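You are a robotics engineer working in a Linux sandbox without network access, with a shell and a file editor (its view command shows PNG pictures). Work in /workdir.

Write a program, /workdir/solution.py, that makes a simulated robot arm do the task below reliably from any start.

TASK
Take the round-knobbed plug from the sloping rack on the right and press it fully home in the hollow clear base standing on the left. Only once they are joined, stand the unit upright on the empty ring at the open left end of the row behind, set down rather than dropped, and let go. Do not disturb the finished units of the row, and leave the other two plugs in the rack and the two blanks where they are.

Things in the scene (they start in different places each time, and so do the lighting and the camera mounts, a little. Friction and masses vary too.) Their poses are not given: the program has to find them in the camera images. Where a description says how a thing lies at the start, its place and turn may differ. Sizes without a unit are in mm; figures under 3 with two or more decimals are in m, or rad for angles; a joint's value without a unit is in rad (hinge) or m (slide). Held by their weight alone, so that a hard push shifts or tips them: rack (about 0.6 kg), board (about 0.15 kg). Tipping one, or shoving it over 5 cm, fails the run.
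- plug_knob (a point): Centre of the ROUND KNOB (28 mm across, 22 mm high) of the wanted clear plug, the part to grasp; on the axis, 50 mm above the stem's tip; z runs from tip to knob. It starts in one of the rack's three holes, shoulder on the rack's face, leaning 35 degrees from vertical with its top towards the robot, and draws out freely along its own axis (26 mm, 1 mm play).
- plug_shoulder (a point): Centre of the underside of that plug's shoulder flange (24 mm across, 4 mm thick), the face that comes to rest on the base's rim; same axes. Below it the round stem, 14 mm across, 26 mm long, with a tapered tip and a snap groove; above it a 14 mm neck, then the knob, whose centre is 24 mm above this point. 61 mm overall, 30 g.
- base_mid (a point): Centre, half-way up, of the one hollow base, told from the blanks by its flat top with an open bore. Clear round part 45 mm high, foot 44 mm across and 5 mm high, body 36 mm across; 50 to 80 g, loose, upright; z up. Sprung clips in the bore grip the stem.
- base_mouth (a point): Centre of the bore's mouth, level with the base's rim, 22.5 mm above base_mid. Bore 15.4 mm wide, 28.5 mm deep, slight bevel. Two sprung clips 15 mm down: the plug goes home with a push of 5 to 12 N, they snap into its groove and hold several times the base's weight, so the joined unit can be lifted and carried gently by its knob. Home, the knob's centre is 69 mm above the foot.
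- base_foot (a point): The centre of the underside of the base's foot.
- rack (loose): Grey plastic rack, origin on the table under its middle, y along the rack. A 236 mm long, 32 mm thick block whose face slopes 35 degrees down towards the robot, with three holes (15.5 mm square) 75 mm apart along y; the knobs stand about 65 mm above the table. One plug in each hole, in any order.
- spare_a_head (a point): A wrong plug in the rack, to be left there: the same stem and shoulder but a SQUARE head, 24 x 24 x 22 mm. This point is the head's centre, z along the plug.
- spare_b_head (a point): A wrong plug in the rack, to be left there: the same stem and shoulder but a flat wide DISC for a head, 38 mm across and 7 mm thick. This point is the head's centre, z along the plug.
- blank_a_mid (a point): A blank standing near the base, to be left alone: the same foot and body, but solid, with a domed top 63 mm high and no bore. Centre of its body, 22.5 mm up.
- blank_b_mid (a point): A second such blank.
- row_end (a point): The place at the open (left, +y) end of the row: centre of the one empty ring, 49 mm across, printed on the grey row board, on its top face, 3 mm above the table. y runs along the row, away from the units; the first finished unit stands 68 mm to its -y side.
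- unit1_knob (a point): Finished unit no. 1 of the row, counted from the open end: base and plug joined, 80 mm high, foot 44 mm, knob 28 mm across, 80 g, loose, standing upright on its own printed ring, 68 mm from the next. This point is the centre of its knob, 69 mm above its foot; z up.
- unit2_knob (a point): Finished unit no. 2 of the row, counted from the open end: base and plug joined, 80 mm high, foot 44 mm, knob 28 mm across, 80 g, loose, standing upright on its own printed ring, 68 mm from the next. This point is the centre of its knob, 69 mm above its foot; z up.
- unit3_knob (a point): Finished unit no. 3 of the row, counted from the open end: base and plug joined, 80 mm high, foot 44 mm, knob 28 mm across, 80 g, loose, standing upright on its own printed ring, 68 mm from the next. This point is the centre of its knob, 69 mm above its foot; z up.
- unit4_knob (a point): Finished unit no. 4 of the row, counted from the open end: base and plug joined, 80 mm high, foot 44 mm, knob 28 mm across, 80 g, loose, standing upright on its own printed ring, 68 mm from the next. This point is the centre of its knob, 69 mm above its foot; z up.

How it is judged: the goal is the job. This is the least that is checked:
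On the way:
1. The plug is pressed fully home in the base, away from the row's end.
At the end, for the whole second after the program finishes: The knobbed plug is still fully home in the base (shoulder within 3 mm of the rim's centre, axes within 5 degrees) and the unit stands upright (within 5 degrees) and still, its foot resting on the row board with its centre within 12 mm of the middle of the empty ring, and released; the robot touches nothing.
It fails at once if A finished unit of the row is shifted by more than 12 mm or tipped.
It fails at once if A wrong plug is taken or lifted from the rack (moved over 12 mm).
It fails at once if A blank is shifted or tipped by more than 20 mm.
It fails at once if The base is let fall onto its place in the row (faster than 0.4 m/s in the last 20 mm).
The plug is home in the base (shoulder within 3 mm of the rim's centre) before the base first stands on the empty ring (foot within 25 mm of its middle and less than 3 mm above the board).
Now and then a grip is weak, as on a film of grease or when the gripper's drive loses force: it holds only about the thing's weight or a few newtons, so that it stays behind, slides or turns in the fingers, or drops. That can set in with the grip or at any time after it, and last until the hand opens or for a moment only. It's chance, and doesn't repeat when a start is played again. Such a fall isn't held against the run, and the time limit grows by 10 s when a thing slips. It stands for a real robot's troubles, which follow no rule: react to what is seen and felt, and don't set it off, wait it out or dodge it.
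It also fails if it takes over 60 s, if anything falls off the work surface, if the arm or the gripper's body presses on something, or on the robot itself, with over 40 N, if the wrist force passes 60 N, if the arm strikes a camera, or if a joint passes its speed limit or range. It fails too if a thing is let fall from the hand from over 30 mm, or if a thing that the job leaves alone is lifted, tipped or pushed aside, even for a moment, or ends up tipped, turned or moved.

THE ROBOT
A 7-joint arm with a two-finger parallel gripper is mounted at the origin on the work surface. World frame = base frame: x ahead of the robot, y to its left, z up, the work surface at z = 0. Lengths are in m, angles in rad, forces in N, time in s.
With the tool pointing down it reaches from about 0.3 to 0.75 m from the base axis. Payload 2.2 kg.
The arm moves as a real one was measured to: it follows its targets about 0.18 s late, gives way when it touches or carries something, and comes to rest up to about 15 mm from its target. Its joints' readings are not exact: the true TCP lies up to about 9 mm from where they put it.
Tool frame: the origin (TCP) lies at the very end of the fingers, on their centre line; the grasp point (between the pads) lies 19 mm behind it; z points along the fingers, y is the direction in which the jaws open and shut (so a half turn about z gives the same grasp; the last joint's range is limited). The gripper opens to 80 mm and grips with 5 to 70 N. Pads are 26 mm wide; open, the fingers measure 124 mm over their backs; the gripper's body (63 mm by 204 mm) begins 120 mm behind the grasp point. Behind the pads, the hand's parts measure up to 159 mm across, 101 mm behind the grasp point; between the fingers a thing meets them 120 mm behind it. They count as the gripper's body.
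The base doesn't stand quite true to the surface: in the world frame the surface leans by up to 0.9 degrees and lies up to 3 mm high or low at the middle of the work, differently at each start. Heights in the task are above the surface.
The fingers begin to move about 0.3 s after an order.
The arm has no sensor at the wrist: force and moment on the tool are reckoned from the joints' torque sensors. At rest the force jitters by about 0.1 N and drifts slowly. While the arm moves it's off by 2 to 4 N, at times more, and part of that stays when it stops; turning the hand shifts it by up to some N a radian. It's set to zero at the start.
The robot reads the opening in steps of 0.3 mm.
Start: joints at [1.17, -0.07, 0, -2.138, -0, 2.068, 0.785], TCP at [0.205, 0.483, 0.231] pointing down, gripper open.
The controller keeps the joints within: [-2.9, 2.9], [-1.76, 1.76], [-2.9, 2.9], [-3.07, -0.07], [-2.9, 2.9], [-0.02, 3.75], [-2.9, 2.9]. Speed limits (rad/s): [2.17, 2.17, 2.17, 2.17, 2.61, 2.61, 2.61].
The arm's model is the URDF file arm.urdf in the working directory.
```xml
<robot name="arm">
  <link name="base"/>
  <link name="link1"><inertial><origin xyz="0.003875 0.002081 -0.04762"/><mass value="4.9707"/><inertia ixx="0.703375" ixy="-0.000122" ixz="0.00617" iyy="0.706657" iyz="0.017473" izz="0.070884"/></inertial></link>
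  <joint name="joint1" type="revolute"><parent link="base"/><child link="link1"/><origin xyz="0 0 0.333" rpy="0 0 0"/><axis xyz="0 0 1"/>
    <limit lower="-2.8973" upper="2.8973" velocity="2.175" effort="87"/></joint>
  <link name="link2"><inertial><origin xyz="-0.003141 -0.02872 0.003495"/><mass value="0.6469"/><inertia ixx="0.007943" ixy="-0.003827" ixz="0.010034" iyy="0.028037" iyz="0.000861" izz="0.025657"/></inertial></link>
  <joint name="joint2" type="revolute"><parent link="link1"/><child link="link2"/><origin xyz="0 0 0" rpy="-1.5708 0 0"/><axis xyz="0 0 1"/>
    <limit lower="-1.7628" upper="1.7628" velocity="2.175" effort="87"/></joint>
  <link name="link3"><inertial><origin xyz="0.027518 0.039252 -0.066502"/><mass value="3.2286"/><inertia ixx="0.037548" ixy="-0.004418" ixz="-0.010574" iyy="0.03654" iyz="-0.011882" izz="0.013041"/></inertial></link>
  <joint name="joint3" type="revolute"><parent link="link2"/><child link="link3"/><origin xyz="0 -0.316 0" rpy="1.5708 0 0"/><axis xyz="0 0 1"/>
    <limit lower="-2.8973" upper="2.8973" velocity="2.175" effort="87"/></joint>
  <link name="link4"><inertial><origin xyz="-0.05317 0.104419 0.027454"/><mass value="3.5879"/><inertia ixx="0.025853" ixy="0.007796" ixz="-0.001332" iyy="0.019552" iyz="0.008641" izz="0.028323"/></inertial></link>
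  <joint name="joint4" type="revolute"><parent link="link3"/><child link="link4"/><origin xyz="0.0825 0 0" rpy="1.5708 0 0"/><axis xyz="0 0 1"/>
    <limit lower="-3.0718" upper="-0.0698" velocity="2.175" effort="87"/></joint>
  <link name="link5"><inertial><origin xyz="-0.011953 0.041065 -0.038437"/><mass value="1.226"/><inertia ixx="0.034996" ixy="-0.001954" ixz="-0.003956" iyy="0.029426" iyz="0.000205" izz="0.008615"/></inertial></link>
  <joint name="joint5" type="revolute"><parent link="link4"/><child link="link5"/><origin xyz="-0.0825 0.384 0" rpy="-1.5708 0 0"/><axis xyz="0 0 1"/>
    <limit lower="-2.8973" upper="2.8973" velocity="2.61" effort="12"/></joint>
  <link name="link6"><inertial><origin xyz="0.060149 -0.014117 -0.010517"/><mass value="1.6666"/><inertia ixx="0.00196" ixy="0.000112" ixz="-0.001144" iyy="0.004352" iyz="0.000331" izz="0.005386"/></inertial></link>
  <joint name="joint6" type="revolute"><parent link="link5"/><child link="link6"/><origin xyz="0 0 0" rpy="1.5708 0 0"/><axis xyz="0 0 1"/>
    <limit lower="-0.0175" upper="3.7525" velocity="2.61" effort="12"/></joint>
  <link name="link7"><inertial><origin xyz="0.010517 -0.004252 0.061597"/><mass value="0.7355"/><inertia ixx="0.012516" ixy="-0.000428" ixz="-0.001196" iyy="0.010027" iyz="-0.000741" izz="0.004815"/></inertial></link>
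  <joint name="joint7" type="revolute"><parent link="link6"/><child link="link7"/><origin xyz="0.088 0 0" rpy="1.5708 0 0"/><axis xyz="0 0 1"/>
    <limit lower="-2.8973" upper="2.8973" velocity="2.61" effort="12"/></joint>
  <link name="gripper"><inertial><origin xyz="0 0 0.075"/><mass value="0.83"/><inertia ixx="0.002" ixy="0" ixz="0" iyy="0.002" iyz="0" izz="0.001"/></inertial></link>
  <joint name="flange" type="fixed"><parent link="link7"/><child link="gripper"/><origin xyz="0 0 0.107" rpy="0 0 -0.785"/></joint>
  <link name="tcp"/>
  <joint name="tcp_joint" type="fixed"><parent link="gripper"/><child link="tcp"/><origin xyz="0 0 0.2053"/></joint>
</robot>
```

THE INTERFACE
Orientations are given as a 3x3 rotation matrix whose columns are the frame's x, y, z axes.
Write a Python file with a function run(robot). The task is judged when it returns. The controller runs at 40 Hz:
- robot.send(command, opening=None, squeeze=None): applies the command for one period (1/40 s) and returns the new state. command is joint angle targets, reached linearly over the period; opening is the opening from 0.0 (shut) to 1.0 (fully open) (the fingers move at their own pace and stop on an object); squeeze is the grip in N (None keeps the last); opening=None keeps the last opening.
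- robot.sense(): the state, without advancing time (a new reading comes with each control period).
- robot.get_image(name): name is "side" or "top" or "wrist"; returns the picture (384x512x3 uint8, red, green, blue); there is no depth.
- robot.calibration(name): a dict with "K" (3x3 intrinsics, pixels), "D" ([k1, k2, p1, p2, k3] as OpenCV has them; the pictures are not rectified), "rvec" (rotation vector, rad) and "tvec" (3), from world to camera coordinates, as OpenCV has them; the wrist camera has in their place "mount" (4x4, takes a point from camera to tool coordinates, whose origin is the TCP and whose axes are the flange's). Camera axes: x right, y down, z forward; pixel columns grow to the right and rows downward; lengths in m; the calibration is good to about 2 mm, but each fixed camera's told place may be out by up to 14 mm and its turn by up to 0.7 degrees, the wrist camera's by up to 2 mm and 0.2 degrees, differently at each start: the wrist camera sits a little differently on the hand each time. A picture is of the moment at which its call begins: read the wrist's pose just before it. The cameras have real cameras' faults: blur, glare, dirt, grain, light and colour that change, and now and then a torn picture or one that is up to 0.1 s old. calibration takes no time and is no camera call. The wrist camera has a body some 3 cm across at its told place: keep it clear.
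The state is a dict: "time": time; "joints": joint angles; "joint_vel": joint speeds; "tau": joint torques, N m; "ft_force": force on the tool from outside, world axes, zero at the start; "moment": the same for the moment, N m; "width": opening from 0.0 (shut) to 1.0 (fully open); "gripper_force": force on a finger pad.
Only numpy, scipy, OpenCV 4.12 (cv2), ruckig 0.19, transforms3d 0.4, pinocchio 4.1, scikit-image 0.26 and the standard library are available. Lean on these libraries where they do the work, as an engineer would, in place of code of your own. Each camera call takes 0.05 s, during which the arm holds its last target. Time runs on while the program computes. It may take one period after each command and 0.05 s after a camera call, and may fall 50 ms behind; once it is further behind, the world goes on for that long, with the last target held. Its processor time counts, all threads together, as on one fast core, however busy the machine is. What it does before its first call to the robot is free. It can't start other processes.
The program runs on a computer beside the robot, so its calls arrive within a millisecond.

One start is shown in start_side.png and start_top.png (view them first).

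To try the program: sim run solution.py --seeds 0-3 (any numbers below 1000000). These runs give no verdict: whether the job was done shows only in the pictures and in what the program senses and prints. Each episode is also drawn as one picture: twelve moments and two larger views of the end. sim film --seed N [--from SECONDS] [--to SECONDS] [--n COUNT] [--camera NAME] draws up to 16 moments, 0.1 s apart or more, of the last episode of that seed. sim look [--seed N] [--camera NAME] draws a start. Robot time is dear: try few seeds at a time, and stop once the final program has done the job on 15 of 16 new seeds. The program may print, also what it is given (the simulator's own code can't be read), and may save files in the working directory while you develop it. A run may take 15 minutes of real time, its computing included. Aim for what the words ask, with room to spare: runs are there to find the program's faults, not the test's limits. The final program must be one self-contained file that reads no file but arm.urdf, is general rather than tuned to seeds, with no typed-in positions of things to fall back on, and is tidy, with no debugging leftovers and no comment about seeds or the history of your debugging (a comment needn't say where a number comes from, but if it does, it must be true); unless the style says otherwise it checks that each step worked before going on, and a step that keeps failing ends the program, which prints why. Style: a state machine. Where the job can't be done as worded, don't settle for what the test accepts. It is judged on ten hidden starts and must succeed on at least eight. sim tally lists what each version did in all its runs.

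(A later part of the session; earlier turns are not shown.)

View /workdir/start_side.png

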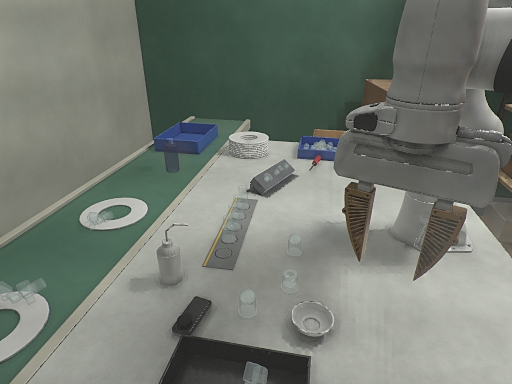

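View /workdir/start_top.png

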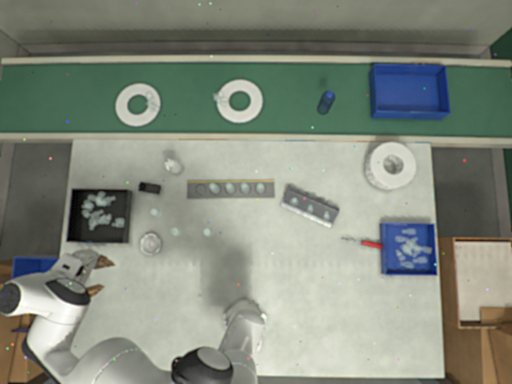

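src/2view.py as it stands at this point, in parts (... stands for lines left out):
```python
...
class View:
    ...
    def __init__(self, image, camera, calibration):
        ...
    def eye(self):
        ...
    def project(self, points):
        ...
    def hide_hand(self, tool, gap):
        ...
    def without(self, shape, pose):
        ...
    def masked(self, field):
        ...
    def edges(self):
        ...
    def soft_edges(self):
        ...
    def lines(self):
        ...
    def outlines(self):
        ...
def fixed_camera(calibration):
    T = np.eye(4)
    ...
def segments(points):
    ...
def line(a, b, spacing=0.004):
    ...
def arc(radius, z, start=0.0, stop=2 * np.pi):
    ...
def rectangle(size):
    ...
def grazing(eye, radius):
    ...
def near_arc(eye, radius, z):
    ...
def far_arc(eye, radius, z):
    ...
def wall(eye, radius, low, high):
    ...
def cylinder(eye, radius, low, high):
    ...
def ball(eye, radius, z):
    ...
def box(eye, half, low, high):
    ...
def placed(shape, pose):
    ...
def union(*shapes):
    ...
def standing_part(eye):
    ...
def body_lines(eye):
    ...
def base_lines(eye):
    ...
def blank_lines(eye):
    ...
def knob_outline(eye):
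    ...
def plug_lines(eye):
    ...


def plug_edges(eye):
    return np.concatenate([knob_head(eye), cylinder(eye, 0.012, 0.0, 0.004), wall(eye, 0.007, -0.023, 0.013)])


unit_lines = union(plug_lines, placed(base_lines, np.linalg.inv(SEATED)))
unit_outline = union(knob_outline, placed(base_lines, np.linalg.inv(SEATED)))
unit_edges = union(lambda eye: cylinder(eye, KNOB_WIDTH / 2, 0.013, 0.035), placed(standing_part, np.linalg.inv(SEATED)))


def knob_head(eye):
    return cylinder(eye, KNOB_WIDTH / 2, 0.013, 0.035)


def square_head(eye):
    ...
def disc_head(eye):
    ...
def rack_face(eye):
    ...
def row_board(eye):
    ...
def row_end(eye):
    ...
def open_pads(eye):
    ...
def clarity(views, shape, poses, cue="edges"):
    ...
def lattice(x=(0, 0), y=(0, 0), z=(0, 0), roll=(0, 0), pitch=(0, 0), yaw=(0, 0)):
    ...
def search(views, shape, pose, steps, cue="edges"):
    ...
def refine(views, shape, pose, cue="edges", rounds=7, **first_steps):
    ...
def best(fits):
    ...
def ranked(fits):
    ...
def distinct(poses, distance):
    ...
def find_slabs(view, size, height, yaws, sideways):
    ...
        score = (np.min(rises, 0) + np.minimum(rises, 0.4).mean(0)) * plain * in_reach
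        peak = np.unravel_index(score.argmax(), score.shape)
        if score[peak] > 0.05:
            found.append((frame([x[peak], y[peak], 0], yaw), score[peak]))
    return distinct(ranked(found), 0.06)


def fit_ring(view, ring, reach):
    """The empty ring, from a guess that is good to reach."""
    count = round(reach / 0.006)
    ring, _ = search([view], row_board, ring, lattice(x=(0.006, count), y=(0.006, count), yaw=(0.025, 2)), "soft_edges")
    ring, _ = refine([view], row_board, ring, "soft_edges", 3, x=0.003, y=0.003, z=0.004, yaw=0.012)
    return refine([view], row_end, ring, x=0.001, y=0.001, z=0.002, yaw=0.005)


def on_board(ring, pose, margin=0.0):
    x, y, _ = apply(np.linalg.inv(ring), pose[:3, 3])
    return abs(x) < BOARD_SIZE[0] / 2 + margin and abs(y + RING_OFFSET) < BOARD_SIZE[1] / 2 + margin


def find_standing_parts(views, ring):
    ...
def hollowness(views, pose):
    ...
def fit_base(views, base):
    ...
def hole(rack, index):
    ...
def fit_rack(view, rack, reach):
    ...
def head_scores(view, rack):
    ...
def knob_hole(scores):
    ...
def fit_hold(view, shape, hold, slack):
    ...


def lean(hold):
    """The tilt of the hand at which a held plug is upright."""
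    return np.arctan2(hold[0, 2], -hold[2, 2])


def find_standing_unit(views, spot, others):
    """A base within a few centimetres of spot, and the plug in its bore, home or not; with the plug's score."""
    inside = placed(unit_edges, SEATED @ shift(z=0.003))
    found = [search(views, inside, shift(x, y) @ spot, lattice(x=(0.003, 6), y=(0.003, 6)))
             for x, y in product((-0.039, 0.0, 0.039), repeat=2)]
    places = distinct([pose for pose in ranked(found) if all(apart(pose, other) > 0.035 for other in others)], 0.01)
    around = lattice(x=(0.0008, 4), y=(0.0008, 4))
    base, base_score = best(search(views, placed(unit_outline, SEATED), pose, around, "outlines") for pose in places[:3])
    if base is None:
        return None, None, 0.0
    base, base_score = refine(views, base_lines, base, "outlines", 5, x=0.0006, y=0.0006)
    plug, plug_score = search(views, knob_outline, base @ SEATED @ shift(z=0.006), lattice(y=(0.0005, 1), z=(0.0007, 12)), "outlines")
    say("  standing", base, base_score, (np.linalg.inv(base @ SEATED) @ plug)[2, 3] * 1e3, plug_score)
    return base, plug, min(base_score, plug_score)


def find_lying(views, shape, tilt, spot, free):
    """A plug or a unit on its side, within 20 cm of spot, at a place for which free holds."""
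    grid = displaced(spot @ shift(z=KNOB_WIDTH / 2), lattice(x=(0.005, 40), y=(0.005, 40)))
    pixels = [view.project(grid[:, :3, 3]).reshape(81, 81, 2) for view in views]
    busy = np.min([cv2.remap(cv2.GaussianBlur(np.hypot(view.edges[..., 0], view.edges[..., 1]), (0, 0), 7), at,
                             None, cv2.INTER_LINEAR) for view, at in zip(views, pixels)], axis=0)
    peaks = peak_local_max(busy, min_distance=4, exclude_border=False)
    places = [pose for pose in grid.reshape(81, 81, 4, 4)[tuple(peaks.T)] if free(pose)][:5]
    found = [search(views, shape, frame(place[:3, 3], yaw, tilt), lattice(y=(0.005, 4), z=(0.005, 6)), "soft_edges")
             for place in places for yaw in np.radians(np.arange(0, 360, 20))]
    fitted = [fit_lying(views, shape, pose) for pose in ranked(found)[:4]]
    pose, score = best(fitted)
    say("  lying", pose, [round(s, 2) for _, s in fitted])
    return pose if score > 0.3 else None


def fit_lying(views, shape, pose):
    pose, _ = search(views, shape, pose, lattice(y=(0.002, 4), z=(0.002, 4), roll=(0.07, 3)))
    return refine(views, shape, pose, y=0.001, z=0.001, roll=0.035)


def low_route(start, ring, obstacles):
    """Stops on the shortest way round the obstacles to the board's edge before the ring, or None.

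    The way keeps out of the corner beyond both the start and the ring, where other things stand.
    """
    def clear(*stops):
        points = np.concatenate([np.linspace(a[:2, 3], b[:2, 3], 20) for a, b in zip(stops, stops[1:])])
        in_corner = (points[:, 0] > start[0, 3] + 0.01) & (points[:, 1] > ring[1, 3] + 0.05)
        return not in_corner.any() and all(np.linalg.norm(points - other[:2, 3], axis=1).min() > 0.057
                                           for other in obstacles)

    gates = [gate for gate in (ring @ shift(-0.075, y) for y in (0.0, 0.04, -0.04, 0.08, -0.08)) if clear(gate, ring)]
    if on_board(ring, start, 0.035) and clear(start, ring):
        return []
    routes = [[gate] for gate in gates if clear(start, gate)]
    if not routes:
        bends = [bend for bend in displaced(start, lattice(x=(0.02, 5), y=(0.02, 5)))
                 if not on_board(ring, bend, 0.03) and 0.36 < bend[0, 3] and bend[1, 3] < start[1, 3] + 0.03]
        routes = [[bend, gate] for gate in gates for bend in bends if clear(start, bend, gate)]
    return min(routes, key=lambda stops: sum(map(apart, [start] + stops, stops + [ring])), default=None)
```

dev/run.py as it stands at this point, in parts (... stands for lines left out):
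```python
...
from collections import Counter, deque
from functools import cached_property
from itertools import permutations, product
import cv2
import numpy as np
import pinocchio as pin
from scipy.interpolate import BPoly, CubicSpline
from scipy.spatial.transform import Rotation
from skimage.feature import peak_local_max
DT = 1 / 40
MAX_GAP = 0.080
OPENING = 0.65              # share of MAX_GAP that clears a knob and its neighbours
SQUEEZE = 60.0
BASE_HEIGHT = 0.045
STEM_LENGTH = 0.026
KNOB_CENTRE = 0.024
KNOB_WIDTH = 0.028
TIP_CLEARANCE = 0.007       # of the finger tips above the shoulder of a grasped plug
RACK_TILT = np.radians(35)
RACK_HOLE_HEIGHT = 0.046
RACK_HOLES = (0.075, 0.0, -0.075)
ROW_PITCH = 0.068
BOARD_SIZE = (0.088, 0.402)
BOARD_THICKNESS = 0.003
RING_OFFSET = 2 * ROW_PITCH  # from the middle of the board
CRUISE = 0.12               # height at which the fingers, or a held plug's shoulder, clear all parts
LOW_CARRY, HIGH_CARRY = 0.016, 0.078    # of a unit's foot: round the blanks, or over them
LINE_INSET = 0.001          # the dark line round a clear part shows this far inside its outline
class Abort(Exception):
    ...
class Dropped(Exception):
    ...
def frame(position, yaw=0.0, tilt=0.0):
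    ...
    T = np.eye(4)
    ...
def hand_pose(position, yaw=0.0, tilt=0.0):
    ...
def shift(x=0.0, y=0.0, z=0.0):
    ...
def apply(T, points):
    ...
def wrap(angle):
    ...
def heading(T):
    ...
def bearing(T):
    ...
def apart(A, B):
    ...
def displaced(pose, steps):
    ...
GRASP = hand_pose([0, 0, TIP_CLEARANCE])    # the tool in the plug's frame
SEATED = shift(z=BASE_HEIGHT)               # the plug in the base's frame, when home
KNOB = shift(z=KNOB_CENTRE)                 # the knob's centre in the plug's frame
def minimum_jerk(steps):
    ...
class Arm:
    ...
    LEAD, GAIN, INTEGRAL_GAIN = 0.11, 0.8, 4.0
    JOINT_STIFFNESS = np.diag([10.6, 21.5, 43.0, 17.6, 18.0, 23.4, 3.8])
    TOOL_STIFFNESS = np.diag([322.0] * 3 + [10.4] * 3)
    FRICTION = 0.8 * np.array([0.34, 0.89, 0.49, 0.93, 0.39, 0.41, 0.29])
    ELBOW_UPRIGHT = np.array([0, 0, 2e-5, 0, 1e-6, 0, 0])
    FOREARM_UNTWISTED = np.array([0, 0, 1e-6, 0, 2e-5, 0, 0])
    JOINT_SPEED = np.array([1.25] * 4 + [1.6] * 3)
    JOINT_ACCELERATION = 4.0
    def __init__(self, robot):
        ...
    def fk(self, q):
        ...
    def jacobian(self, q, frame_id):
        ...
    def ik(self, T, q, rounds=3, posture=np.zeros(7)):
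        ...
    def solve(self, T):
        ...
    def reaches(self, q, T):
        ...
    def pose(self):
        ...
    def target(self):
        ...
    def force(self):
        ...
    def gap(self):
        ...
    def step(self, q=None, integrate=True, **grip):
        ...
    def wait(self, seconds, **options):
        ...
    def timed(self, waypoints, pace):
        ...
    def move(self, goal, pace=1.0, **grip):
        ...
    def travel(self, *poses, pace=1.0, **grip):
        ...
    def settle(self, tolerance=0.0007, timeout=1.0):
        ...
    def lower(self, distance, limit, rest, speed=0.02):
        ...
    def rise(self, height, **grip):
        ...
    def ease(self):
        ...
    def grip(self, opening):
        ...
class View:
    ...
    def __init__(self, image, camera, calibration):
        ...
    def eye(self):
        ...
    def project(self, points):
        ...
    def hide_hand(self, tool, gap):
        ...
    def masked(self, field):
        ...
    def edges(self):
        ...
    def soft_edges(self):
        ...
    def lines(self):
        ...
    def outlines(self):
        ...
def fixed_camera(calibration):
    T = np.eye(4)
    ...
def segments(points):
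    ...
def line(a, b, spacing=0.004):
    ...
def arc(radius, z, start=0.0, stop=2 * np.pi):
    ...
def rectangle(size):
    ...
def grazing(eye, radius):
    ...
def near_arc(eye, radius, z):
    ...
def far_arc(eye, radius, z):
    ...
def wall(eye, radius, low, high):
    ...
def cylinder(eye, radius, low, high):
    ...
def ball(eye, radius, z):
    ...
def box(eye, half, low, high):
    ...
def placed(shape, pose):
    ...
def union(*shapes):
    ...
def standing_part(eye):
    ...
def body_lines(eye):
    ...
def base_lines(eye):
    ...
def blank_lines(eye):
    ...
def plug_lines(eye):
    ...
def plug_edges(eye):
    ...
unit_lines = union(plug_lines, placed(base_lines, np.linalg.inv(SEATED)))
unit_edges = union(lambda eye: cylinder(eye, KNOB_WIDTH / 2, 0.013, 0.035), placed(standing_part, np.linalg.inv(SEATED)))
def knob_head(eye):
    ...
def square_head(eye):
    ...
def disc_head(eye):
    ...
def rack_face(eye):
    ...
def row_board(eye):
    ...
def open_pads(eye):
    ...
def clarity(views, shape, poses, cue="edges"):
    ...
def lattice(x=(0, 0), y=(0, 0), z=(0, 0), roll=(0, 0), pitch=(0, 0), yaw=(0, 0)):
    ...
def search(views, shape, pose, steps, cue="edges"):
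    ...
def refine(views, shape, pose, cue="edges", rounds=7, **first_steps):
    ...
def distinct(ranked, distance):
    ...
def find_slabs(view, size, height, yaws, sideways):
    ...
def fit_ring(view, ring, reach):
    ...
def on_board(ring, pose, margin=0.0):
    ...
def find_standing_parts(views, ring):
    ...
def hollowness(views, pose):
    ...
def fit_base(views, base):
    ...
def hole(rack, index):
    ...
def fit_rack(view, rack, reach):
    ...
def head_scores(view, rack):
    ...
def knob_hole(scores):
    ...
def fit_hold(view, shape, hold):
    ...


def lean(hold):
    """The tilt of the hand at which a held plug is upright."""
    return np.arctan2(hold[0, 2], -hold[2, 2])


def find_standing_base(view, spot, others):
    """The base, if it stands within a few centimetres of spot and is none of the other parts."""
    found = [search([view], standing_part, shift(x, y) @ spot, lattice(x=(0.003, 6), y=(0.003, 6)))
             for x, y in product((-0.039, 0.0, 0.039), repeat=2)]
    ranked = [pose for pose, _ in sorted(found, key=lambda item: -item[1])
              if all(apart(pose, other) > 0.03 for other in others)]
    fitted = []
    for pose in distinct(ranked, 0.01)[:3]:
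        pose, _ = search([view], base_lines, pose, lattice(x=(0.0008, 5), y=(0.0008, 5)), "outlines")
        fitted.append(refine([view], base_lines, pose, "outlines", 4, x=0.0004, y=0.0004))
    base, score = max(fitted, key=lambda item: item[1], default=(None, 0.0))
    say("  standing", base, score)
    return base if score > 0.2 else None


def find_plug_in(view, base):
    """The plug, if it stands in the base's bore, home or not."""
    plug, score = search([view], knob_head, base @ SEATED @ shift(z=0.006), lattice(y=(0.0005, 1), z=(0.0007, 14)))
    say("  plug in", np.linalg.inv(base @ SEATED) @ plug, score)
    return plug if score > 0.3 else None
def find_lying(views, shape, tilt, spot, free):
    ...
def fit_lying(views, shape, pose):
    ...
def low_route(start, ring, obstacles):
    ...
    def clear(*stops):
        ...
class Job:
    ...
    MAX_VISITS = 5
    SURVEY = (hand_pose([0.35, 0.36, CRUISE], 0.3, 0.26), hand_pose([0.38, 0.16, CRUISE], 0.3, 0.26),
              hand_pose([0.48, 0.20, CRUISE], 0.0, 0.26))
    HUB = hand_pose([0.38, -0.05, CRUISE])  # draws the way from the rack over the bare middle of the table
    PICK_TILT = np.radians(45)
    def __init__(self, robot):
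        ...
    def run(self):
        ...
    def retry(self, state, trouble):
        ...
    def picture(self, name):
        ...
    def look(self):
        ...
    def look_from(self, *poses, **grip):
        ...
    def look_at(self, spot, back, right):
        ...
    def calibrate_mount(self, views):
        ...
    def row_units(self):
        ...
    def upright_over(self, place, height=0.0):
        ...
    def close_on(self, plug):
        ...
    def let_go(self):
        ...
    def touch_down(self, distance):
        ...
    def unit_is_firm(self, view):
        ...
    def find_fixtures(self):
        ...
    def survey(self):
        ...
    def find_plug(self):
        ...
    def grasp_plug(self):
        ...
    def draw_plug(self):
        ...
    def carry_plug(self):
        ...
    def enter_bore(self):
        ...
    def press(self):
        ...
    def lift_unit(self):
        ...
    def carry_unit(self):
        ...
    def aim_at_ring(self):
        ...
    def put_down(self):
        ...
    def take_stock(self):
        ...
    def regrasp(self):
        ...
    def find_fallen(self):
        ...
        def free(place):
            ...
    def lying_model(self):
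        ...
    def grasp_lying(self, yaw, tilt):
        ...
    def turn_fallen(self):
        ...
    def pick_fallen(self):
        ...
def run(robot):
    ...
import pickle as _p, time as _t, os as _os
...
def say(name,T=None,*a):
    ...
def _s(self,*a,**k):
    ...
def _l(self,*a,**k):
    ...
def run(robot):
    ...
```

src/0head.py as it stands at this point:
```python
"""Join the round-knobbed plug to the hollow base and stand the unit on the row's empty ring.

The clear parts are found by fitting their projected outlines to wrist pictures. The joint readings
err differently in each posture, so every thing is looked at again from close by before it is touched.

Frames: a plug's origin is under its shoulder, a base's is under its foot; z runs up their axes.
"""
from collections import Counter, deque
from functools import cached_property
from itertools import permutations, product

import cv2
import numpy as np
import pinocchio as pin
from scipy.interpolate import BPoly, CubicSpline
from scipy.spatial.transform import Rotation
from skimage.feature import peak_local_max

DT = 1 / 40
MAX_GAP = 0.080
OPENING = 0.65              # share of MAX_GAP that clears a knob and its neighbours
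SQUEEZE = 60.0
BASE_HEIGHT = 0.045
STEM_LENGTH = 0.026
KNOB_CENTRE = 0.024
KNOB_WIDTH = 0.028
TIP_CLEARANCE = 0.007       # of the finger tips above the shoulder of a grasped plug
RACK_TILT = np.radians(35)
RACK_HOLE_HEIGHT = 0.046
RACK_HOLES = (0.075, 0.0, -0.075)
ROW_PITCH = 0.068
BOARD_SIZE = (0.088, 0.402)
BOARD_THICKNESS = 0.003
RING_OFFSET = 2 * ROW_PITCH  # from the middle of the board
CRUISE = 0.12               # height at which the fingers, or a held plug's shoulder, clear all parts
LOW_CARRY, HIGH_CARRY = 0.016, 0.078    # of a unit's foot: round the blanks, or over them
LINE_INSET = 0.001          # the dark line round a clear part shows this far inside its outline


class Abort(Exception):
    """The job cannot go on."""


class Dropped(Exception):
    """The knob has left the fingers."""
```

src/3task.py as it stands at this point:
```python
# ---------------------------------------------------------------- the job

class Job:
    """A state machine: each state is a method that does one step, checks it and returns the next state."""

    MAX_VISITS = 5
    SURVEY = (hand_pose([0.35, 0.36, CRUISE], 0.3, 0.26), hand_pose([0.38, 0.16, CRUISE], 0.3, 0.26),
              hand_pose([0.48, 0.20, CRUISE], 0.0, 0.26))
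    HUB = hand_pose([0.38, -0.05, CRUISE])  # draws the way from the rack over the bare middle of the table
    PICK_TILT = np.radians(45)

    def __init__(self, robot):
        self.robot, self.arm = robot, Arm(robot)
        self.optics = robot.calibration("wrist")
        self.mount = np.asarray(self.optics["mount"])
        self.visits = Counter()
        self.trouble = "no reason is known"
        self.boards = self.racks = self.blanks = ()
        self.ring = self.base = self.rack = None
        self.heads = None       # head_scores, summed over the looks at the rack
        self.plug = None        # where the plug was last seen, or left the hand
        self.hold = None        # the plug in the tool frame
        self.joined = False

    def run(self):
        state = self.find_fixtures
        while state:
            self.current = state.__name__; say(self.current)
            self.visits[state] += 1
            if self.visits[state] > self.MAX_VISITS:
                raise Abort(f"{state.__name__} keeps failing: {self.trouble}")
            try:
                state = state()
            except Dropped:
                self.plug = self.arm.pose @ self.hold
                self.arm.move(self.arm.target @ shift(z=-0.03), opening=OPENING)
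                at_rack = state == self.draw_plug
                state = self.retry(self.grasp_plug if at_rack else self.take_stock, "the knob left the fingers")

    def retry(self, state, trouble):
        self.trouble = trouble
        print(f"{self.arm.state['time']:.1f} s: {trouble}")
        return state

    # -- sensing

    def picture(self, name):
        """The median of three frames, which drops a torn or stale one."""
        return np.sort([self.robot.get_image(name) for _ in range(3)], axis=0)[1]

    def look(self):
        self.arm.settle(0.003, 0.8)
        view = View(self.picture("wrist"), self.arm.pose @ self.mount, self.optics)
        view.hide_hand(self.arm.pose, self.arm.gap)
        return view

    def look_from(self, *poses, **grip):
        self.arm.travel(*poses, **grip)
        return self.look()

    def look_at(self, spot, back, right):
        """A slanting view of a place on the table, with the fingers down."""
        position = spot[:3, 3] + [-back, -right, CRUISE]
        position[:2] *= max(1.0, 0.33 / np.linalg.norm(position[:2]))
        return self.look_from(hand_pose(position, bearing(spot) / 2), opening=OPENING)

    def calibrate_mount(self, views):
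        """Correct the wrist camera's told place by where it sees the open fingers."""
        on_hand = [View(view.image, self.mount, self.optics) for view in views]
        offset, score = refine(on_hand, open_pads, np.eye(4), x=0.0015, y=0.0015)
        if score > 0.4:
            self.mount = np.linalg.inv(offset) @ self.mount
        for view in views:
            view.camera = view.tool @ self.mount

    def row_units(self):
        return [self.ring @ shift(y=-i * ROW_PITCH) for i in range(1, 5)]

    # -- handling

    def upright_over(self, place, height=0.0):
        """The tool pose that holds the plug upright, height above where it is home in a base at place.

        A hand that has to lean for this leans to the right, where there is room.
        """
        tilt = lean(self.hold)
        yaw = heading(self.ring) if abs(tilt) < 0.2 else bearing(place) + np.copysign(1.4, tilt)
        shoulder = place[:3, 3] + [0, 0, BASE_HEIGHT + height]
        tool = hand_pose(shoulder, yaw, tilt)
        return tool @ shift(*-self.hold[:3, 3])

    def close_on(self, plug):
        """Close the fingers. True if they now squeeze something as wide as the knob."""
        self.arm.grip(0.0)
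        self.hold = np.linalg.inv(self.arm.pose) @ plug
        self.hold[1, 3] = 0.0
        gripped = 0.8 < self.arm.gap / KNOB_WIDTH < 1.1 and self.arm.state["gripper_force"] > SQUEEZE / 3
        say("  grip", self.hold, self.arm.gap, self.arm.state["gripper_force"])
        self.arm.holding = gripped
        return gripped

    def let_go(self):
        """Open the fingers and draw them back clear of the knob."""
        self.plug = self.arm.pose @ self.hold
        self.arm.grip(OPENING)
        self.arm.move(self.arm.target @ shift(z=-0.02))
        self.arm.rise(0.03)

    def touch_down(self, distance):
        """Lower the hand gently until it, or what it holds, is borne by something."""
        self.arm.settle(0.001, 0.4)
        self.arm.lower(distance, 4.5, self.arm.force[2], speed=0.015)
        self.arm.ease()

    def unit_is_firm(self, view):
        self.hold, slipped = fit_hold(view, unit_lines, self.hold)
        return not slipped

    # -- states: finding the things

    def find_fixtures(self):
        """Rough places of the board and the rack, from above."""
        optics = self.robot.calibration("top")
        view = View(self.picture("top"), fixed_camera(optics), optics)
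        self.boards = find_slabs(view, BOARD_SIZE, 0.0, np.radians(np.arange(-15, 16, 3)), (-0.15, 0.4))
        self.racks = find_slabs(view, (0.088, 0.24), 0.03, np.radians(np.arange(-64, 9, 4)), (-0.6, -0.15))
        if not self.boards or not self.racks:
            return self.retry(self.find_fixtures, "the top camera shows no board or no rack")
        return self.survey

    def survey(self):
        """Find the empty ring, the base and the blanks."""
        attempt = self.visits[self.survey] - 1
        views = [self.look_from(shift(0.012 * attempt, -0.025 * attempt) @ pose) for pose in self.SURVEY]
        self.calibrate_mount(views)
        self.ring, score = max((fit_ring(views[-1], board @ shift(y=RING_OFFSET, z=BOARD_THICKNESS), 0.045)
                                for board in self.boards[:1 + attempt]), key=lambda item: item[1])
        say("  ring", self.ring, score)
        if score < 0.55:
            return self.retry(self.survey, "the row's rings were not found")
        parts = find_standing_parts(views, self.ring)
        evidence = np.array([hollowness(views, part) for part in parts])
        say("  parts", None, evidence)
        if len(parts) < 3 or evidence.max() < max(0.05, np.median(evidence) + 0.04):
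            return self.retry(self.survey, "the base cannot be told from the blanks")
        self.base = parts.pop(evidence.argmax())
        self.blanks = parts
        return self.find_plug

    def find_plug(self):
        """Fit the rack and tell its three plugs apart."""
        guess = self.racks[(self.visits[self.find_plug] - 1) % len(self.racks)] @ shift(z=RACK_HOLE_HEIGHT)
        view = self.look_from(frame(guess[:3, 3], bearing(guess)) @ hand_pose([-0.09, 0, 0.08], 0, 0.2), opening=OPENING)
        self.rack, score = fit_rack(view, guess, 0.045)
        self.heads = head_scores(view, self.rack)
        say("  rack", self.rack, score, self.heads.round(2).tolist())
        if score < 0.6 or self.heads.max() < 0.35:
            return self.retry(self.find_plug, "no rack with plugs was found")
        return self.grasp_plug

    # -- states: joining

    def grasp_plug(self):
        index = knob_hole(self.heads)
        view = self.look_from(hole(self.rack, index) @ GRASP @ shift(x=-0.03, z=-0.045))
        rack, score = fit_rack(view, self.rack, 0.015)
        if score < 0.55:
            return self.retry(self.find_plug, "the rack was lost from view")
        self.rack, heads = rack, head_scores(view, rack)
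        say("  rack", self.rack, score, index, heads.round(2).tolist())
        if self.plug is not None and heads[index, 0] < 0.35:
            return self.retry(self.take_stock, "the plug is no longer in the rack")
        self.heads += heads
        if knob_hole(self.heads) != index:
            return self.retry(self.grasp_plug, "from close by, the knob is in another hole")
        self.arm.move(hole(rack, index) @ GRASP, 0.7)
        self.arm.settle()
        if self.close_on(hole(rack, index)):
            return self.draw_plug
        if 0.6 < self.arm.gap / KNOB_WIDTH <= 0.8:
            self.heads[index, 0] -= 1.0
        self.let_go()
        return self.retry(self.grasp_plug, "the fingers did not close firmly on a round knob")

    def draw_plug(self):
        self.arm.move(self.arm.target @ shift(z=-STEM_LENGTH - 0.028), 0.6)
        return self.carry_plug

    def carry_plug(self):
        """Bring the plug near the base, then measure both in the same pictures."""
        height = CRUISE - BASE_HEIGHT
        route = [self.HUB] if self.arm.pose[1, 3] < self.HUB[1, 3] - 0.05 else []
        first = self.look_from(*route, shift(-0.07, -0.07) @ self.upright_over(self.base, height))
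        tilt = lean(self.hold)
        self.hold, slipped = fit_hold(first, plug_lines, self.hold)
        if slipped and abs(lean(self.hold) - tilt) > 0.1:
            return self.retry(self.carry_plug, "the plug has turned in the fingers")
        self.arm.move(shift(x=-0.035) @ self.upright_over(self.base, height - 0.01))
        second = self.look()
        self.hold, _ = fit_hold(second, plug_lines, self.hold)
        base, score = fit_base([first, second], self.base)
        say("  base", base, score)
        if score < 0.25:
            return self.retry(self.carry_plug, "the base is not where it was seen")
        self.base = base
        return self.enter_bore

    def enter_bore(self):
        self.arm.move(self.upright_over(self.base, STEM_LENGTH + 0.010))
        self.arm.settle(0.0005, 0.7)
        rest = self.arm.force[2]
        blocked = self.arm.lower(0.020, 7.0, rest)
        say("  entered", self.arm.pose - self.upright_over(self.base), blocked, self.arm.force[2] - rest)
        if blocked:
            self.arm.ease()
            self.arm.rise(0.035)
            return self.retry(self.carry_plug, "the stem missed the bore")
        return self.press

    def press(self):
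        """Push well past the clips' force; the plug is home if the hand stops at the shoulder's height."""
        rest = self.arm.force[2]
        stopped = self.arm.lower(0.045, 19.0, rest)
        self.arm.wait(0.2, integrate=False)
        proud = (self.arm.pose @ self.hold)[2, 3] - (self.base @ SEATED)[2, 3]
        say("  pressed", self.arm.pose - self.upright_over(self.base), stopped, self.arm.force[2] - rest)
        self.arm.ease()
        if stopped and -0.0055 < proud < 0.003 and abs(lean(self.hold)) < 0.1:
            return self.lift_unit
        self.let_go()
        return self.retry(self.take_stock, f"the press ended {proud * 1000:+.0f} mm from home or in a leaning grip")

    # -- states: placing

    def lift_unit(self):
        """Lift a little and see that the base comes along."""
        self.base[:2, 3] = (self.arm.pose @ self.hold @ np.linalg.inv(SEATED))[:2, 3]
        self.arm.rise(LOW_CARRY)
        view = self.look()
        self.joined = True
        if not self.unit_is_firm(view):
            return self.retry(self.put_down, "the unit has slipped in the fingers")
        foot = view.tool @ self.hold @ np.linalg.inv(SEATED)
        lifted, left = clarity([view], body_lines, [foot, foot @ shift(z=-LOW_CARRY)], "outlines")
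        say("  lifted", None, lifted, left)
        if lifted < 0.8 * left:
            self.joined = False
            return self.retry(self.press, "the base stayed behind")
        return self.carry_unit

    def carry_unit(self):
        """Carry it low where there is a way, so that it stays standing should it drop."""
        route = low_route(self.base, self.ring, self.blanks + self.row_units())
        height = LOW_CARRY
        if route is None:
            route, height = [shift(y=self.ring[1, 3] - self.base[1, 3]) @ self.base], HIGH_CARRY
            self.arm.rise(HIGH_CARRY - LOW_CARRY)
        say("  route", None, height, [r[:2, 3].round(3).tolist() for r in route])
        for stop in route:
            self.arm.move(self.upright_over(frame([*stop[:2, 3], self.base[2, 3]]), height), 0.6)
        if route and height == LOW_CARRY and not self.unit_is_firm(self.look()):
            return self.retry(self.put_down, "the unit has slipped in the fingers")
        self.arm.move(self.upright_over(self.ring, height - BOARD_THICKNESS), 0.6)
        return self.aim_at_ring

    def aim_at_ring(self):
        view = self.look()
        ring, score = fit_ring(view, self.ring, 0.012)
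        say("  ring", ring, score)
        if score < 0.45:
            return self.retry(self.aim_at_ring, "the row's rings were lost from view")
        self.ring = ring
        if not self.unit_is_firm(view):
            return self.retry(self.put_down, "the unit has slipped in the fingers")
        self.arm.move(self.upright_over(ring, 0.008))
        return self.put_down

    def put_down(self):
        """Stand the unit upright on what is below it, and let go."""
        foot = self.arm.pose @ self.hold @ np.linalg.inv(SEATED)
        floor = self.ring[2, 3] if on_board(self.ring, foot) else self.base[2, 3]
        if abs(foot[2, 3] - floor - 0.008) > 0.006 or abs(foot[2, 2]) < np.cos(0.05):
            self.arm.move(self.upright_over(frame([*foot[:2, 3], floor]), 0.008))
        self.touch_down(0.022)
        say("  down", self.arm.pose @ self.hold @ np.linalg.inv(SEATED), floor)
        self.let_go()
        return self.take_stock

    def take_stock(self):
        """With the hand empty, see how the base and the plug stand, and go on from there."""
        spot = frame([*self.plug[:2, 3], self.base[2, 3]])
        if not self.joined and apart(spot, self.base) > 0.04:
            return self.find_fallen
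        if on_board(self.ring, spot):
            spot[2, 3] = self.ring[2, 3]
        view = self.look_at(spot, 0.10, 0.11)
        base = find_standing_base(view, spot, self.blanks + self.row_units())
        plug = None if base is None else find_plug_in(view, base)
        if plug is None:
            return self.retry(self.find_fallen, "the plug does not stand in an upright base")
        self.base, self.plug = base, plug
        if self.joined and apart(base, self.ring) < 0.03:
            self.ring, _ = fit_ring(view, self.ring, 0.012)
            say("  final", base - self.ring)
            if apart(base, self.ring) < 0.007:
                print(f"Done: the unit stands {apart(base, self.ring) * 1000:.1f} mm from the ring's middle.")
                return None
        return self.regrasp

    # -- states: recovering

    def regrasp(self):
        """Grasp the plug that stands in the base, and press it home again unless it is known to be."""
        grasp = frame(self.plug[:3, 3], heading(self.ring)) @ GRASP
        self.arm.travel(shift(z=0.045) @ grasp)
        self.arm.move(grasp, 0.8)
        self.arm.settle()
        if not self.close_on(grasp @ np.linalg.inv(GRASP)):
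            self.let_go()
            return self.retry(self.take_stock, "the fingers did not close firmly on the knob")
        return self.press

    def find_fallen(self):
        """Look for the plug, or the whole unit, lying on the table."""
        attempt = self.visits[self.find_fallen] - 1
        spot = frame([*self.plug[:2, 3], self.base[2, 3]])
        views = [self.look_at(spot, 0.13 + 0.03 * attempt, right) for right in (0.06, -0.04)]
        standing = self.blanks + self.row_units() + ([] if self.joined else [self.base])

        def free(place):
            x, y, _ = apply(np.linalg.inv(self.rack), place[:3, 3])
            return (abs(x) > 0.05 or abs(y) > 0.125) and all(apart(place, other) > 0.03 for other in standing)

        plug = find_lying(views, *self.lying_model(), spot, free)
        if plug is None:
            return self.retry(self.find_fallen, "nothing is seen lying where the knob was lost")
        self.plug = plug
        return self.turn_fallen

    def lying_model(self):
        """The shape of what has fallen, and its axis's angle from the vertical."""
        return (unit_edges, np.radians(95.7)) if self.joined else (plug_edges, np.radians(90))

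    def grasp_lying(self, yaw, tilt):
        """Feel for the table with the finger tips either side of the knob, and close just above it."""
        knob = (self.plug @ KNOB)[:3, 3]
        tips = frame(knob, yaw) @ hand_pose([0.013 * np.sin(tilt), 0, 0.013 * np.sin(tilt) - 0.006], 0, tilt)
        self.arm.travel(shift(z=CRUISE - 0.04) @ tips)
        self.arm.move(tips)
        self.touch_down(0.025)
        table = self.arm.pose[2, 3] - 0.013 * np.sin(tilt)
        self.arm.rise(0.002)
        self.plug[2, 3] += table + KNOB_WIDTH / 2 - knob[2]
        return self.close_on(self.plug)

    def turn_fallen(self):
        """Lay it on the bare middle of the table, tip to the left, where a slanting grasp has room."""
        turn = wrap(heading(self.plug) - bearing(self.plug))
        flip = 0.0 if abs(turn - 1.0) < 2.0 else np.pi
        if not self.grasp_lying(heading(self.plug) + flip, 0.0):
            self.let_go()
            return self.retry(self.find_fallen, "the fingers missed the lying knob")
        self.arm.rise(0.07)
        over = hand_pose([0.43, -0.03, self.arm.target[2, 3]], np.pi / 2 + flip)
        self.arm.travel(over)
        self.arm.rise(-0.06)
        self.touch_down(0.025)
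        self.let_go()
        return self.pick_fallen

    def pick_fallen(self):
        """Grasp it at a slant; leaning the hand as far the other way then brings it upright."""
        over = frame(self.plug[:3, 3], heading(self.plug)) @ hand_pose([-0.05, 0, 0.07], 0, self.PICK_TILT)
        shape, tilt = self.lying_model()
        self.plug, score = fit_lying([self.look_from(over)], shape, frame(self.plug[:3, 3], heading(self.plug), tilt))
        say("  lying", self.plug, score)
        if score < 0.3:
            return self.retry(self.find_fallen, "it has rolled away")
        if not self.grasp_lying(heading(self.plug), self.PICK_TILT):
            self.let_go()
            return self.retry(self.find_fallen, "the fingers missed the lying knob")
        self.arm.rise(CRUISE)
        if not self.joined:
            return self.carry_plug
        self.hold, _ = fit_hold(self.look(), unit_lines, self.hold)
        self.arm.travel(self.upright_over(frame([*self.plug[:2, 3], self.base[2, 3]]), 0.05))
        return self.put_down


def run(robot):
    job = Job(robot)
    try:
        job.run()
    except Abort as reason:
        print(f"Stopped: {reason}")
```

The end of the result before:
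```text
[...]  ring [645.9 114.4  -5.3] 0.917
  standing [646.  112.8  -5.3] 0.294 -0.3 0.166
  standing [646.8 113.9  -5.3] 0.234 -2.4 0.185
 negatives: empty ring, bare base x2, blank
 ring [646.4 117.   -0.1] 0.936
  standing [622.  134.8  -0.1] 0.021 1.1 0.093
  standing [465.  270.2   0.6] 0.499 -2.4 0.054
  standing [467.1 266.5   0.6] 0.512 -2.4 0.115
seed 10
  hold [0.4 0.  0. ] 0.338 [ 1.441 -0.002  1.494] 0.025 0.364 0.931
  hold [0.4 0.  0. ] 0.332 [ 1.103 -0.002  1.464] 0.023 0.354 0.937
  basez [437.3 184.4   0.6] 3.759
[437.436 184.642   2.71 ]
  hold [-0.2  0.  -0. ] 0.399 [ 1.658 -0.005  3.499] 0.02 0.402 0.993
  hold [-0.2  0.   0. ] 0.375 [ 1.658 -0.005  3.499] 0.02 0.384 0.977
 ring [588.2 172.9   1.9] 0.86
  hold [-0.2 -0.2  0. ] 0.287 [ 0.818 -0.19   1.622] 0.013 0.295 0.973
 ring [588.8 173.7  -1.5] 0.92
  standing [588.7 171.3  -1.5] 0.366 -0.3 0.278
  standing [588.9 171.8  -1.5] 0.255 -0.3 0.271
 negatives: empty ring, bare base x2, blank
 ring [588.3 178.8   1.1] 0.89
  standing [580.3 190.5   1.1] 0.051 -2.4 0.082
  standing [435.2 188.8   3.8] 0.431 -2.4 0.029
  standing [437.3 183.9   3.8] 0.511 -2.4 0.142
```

```bash
cd /workdir; python - <<'E'
s=open('src/2view.py').read()
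i=s.index('def fit_ring');j=s.index('def on_board')
s=s[:i]+'''def find_ring(view, board):
    """The empty ring, from the board's rough pose; depth comes from the row's known size."""
    ring = board @ shift(y=RING_OFFSET, z=BOARD_THICKNESS)
    ring, _ = search([view], row_board, ring, lattice(x=(0.006, 7), y=(0.006, 8), yaw=(0.025, 2)), "soft_edges")
    ring, _ = refine([view], row_board, ring, "soft_edges", 3, x=0.003, y=0.003, z=0.004, yaw=0.012)
    return refine([view], row_board, ring, x=0.001, y=0.001, z=0.002, yaw=0.005)


def fit_ring(view, ring):
    """The empty ring, from a guess that is good to a centimetre."""
    ring, _ = search([view], row_end, ring, lattice(x=(0.002, 7), y=(0.002, 7)))
    return refine([view], row_end, ring, rounds=4, x=0.001, y=0.001, yaw=0.008)


'''+s[j:]
i=s.index('def find_standing_unit');j=s.index('def find_lying')
s=s[:i]+'''def find_standing_base(view, spot, others):
    """A base that stands within a few centimetres of spot and is none of the other parts."""
    found = [search([view], standing_part, shift(x, y) @ spot, lattice(x=(0.003, 6), y=(0.003, 6)))
             for x, y in product((-0.039, 0.0, 0.039), repeat=2)]
    places = distinct([pose for pose in ranked(found) if all(apart(pose, other) > 0.035 for other in others)], 0.01)
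    around = lattice(x=(0.0008, 6), y=(0.0008, 6))
    return best(search([view], base_lines, pose, around, "outlines") for pose in [spot] + places[:3])


def fit_plug_in(view, base):
    """The plug in the base's bore, at any height from home to resting on the clips."""
    return search([view], knob_outline, base @ SEATED @ shift(z=0.007), lattice(y=(0.0005, 2), z=(0.0007, 10)), "outlines")


'''+s[j:]
s=s.replace("unit_outline = union(knob_outline, placed(base_lines, np.linalg.inv(SEATED)))\n","")
i=s.index('def low_route')
s=s[:i]+'''def low_route(start, ring, obstacles):
    """Stops on the shortest way round the obstacles to the board's edge before the ring, or None.

    The way keeps out of the corner beyond both the start and the ring, where other things stand.
    """
    centres = np.array([other[:2, 3] for other in obstacles])
    shares = np.linspace(0, 1, 20)[:, None]

    def clear(a, b):
        points = a[:2, 3] + shares * (b - a)[:2, 3]
        in_corner = (points > [start[0, 3] + 0.01, ring[1, 3] + 0.05]).all(1)
        return not in_corner.any() and np.linalg.norm(points[:, None] - centres, axis=2).min() > 0.057

    if on_board(ring, start, 0.035) and clear(start, ring):
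        return []
    gates = [gate for gate in (ring @ shift(-0.075, y) for y in (0.0, 0.04, -0.04, 0.08, -0.08)) if clear(gate, ring)]
    routes = [[gate] for gate in gates if clear(start, gate)]
    if gates and not routes:
        bends = [bend for bend in displaced(start, lattice(x=(0.02, 5), y=(0.02, 5)))
                 if 0.36 < bend[0, 3] < ring[0, 3] - 0.075 and bend[1, 3] < start[1, 3] + 0.03 and clear(start, bend)]
        routes = [[bend, gate] for gate in gates for bend in bends if clear(bend, gate)]
    return min(routes, key=lambda stops: sum(map(apart, [start] + stops, stops + [ring])), default=None)


'''
open('src/2view.py','w').write(s)
s=open('src/0head.py').read().replace("BOARD_SIZE = (0.088, 0.402)","BOARD_SIZE = (0.087, 0.402)");open('src/0head.py','w').write(s)
s=open('src/3task.py').read()
s=s.replace('''        self.ring, score = max((fit_ring(views[-1], board @ shift(y=RING_OFFSET, z=BOARD_THICKNESS), 0.045)
                                for board in self.boards[:1 + attempt]), key=lambda item: item[1])''','''        self.ring, score = best(find_ring(views[-1], board) for board in self.boards[:1 + attempt])''')
s=s.replace('''        self.hold, slipped = fit_hold(view, unit_lines, self.hold)
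        return not slipped''','''        hold, slipped = fit_hold(view.without(row_end, self.ring), unit_lines, self.hold, 0.0015)
        if slipped:
            self.hold = hold
        return not slipped''')
s=s.replace("plug_lines, self.hold)","plug_lines, self.hold, 0.003)").replace("unit_lines, self.hold)","unit_lines, self.hold, 0.003)").replace("fit_ring(view, self.ring, 0.012)","fit_ring(view, self.ring)")
i=s.index("        if on_board(self.ring, spot):\n");j=s.index("    # -- states: recovering")
s=s[:i]+'''        view = self.look_at(spot, 0.10, 0.11 if self.visits[self.take_stock] % 2 else 0.07)
        if on_board(self.ring, spot):
            self.ring, _ = fit_ring(view, self.ring)
            spot[2, 3] = self.ring[2, 3]
        view = view.without(row_end, self.ring)
        base, score = find_standing_base(view, spot, self.blanks + self.row_units())
        say("  standing", base, score)
        if score < 0.14:
            return self.retry(self.find_fallen, "the base does not stand where the knob was let go")
        self.base = base
        if self.joined and apart(base, self.ring) < 0.007:
            print(f"Done: the unit stands {apart(base, self.ring) * 1000:.1f} mm from the ring's middle.")
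            return None
        plug, score = fit_plug_in(view, base)
        say("  plug in", np.linalg.inv(base @ SEATED) @ plug, score)
        if not self.joined and score < 0.15:
            return self.retry(self.find_fallen, "the plug is not in the base")
        self.plug = base @ SEATED if self.joined else plug
        return self.regrasp

'''+s[j:]
s=s.replace('''        if not self.close_on(grasp @ np.linalg.inv(GRASP)):
            self.let_go()
            return self.retry(self.take_stock, "the fingers did not close firmly on the knob")
        return self.press
''','''        if self.close_on(grasp @ np.linalg.inv(GRASP)):
            return self.press
        empty = self.arm.gap < KNOB_WIDTH / 2
        self.let_go()
        return self.retry(self.find_fallen if empty else self.take_stock, "the fingers did not close firmly on the knob")
''').replace(", and press it home again unless it is known to be.",", to press it home afresh.")
s=s.replace('''return self.retry(self.find_fallen, "nothing is seen lying where the knob was lost")''','''return self.retry(self.take_stock, "nothing is seen lying where the knob was lost")''')
open('src/3task.py','w').write(s)
E
cat > dev/inj.py <<'E'

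_st=Arm.step;_I=dict(n=0,job=None)
_ji=Job.__init__
def _j(self,r):_ji(self,r);_I['job']=self
Job.__init__=_j
def _s2(self,*a,**k):
    j=_I['job'];cur=getattr(j,'current','');p=self.pose[:3,3]
    if _I['n']==0 and eval(WHEN):_I['n']=1;say('INJECT')
    if 0<_I['n']<=LONG+1:
        k=dict(k,opening=WIDE if _I['n']<=LONG else 0.0);_I['n']+=1
    _st(self,*a,**k)
Arm.step=_s2
E
cat > dev/goi.sh <<'E'
cd /workdir; (cat src/*.py dev/wrap.py; echo "$2"; cat dev/inj.py; echo "$3") > dev/run.py; sim run dev/run.py --seeds $1 | tee dev/last.txt | grep -v TAG
awk '/^seed [0-9]+:/{s=$2;sub(":","",s)} /TAG/{print "mv dev/tr_"$2".pkl dev/si"s".pkl"}' dev/last.txt | sh
E
sh dev/goi.sh 11 "WHEN='cur==\"carry_plug\" and p[1]>-.15';LONG=8;WIDE=.45"
```

```text
seed 11: ran (49.82 s, 1.62 s of it while the program computed)
  peaks (forces smoothed over 0.04 s; joint_speed as a share of its limit): {'wrist_N': 7.09, 'joint_speed': 0.61}
  printed:
      0.0 find_fixtures 
      0.3 survey 
      5.6   ring [691.  174.6   4.2] 0.926
      6.0   parts  [-0.035 -0.038  0.118]
      6.0 find_plug 
      8.0   rack [ 505.3 -308.1   44.8] 0.819 [[0.34, 0.22, 0.87], [0.52, 0.52, 0.28], [0.52, 0.27, 0.26]]
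      8.0 grasp_plug 
      9.8   rack [ 510.  -303.7   45.3] 0.967 2 [[0.23, 0.11, 0.82], [0.55, 0.61, 0.27], [0.72, 0.42, 0.19]]
     12.5   grip [-0.8  0.   7.3] 0.024 60.0
     12.5 draw_plug 
     13.6 carry_plug 
     14.9 INJECT 
    16.3 s: the knob left the fingers
     16.3 take_stock 
     16.3 find_fallen 
     19.3   lying [330.4 200.5  11.2] [np.float64(0.34), np.float64(0.19), np.float64(0.19), np.float64(0.17)]
     19.3 turn_fallen 
     23.7   grip [ 15.3   0.  -12.6] 0.023 59.865
     29.8 pick_fallen 
     31.7   lying [425.  -12.   10.1] 0.13
    31.6 s: it has rolled away
     31.7 find_fallen 
     36.3   lying [411.5  -6.9  11.2] [np.float64(0.29), np.float64(0.29), np.float64(0.37), np.float64(0.22)]
     36.3 turn_fallen 
     42.6   grip [ 23.4   0.  -12.9] 0.025 59.999
     48.5 pick_fallen 
    Stopped: the arm cannot reach [0.442 0.042 0.08 ]
seed 11 drawn, picture: /workdir/pics/film_24_11.png
1 run
```

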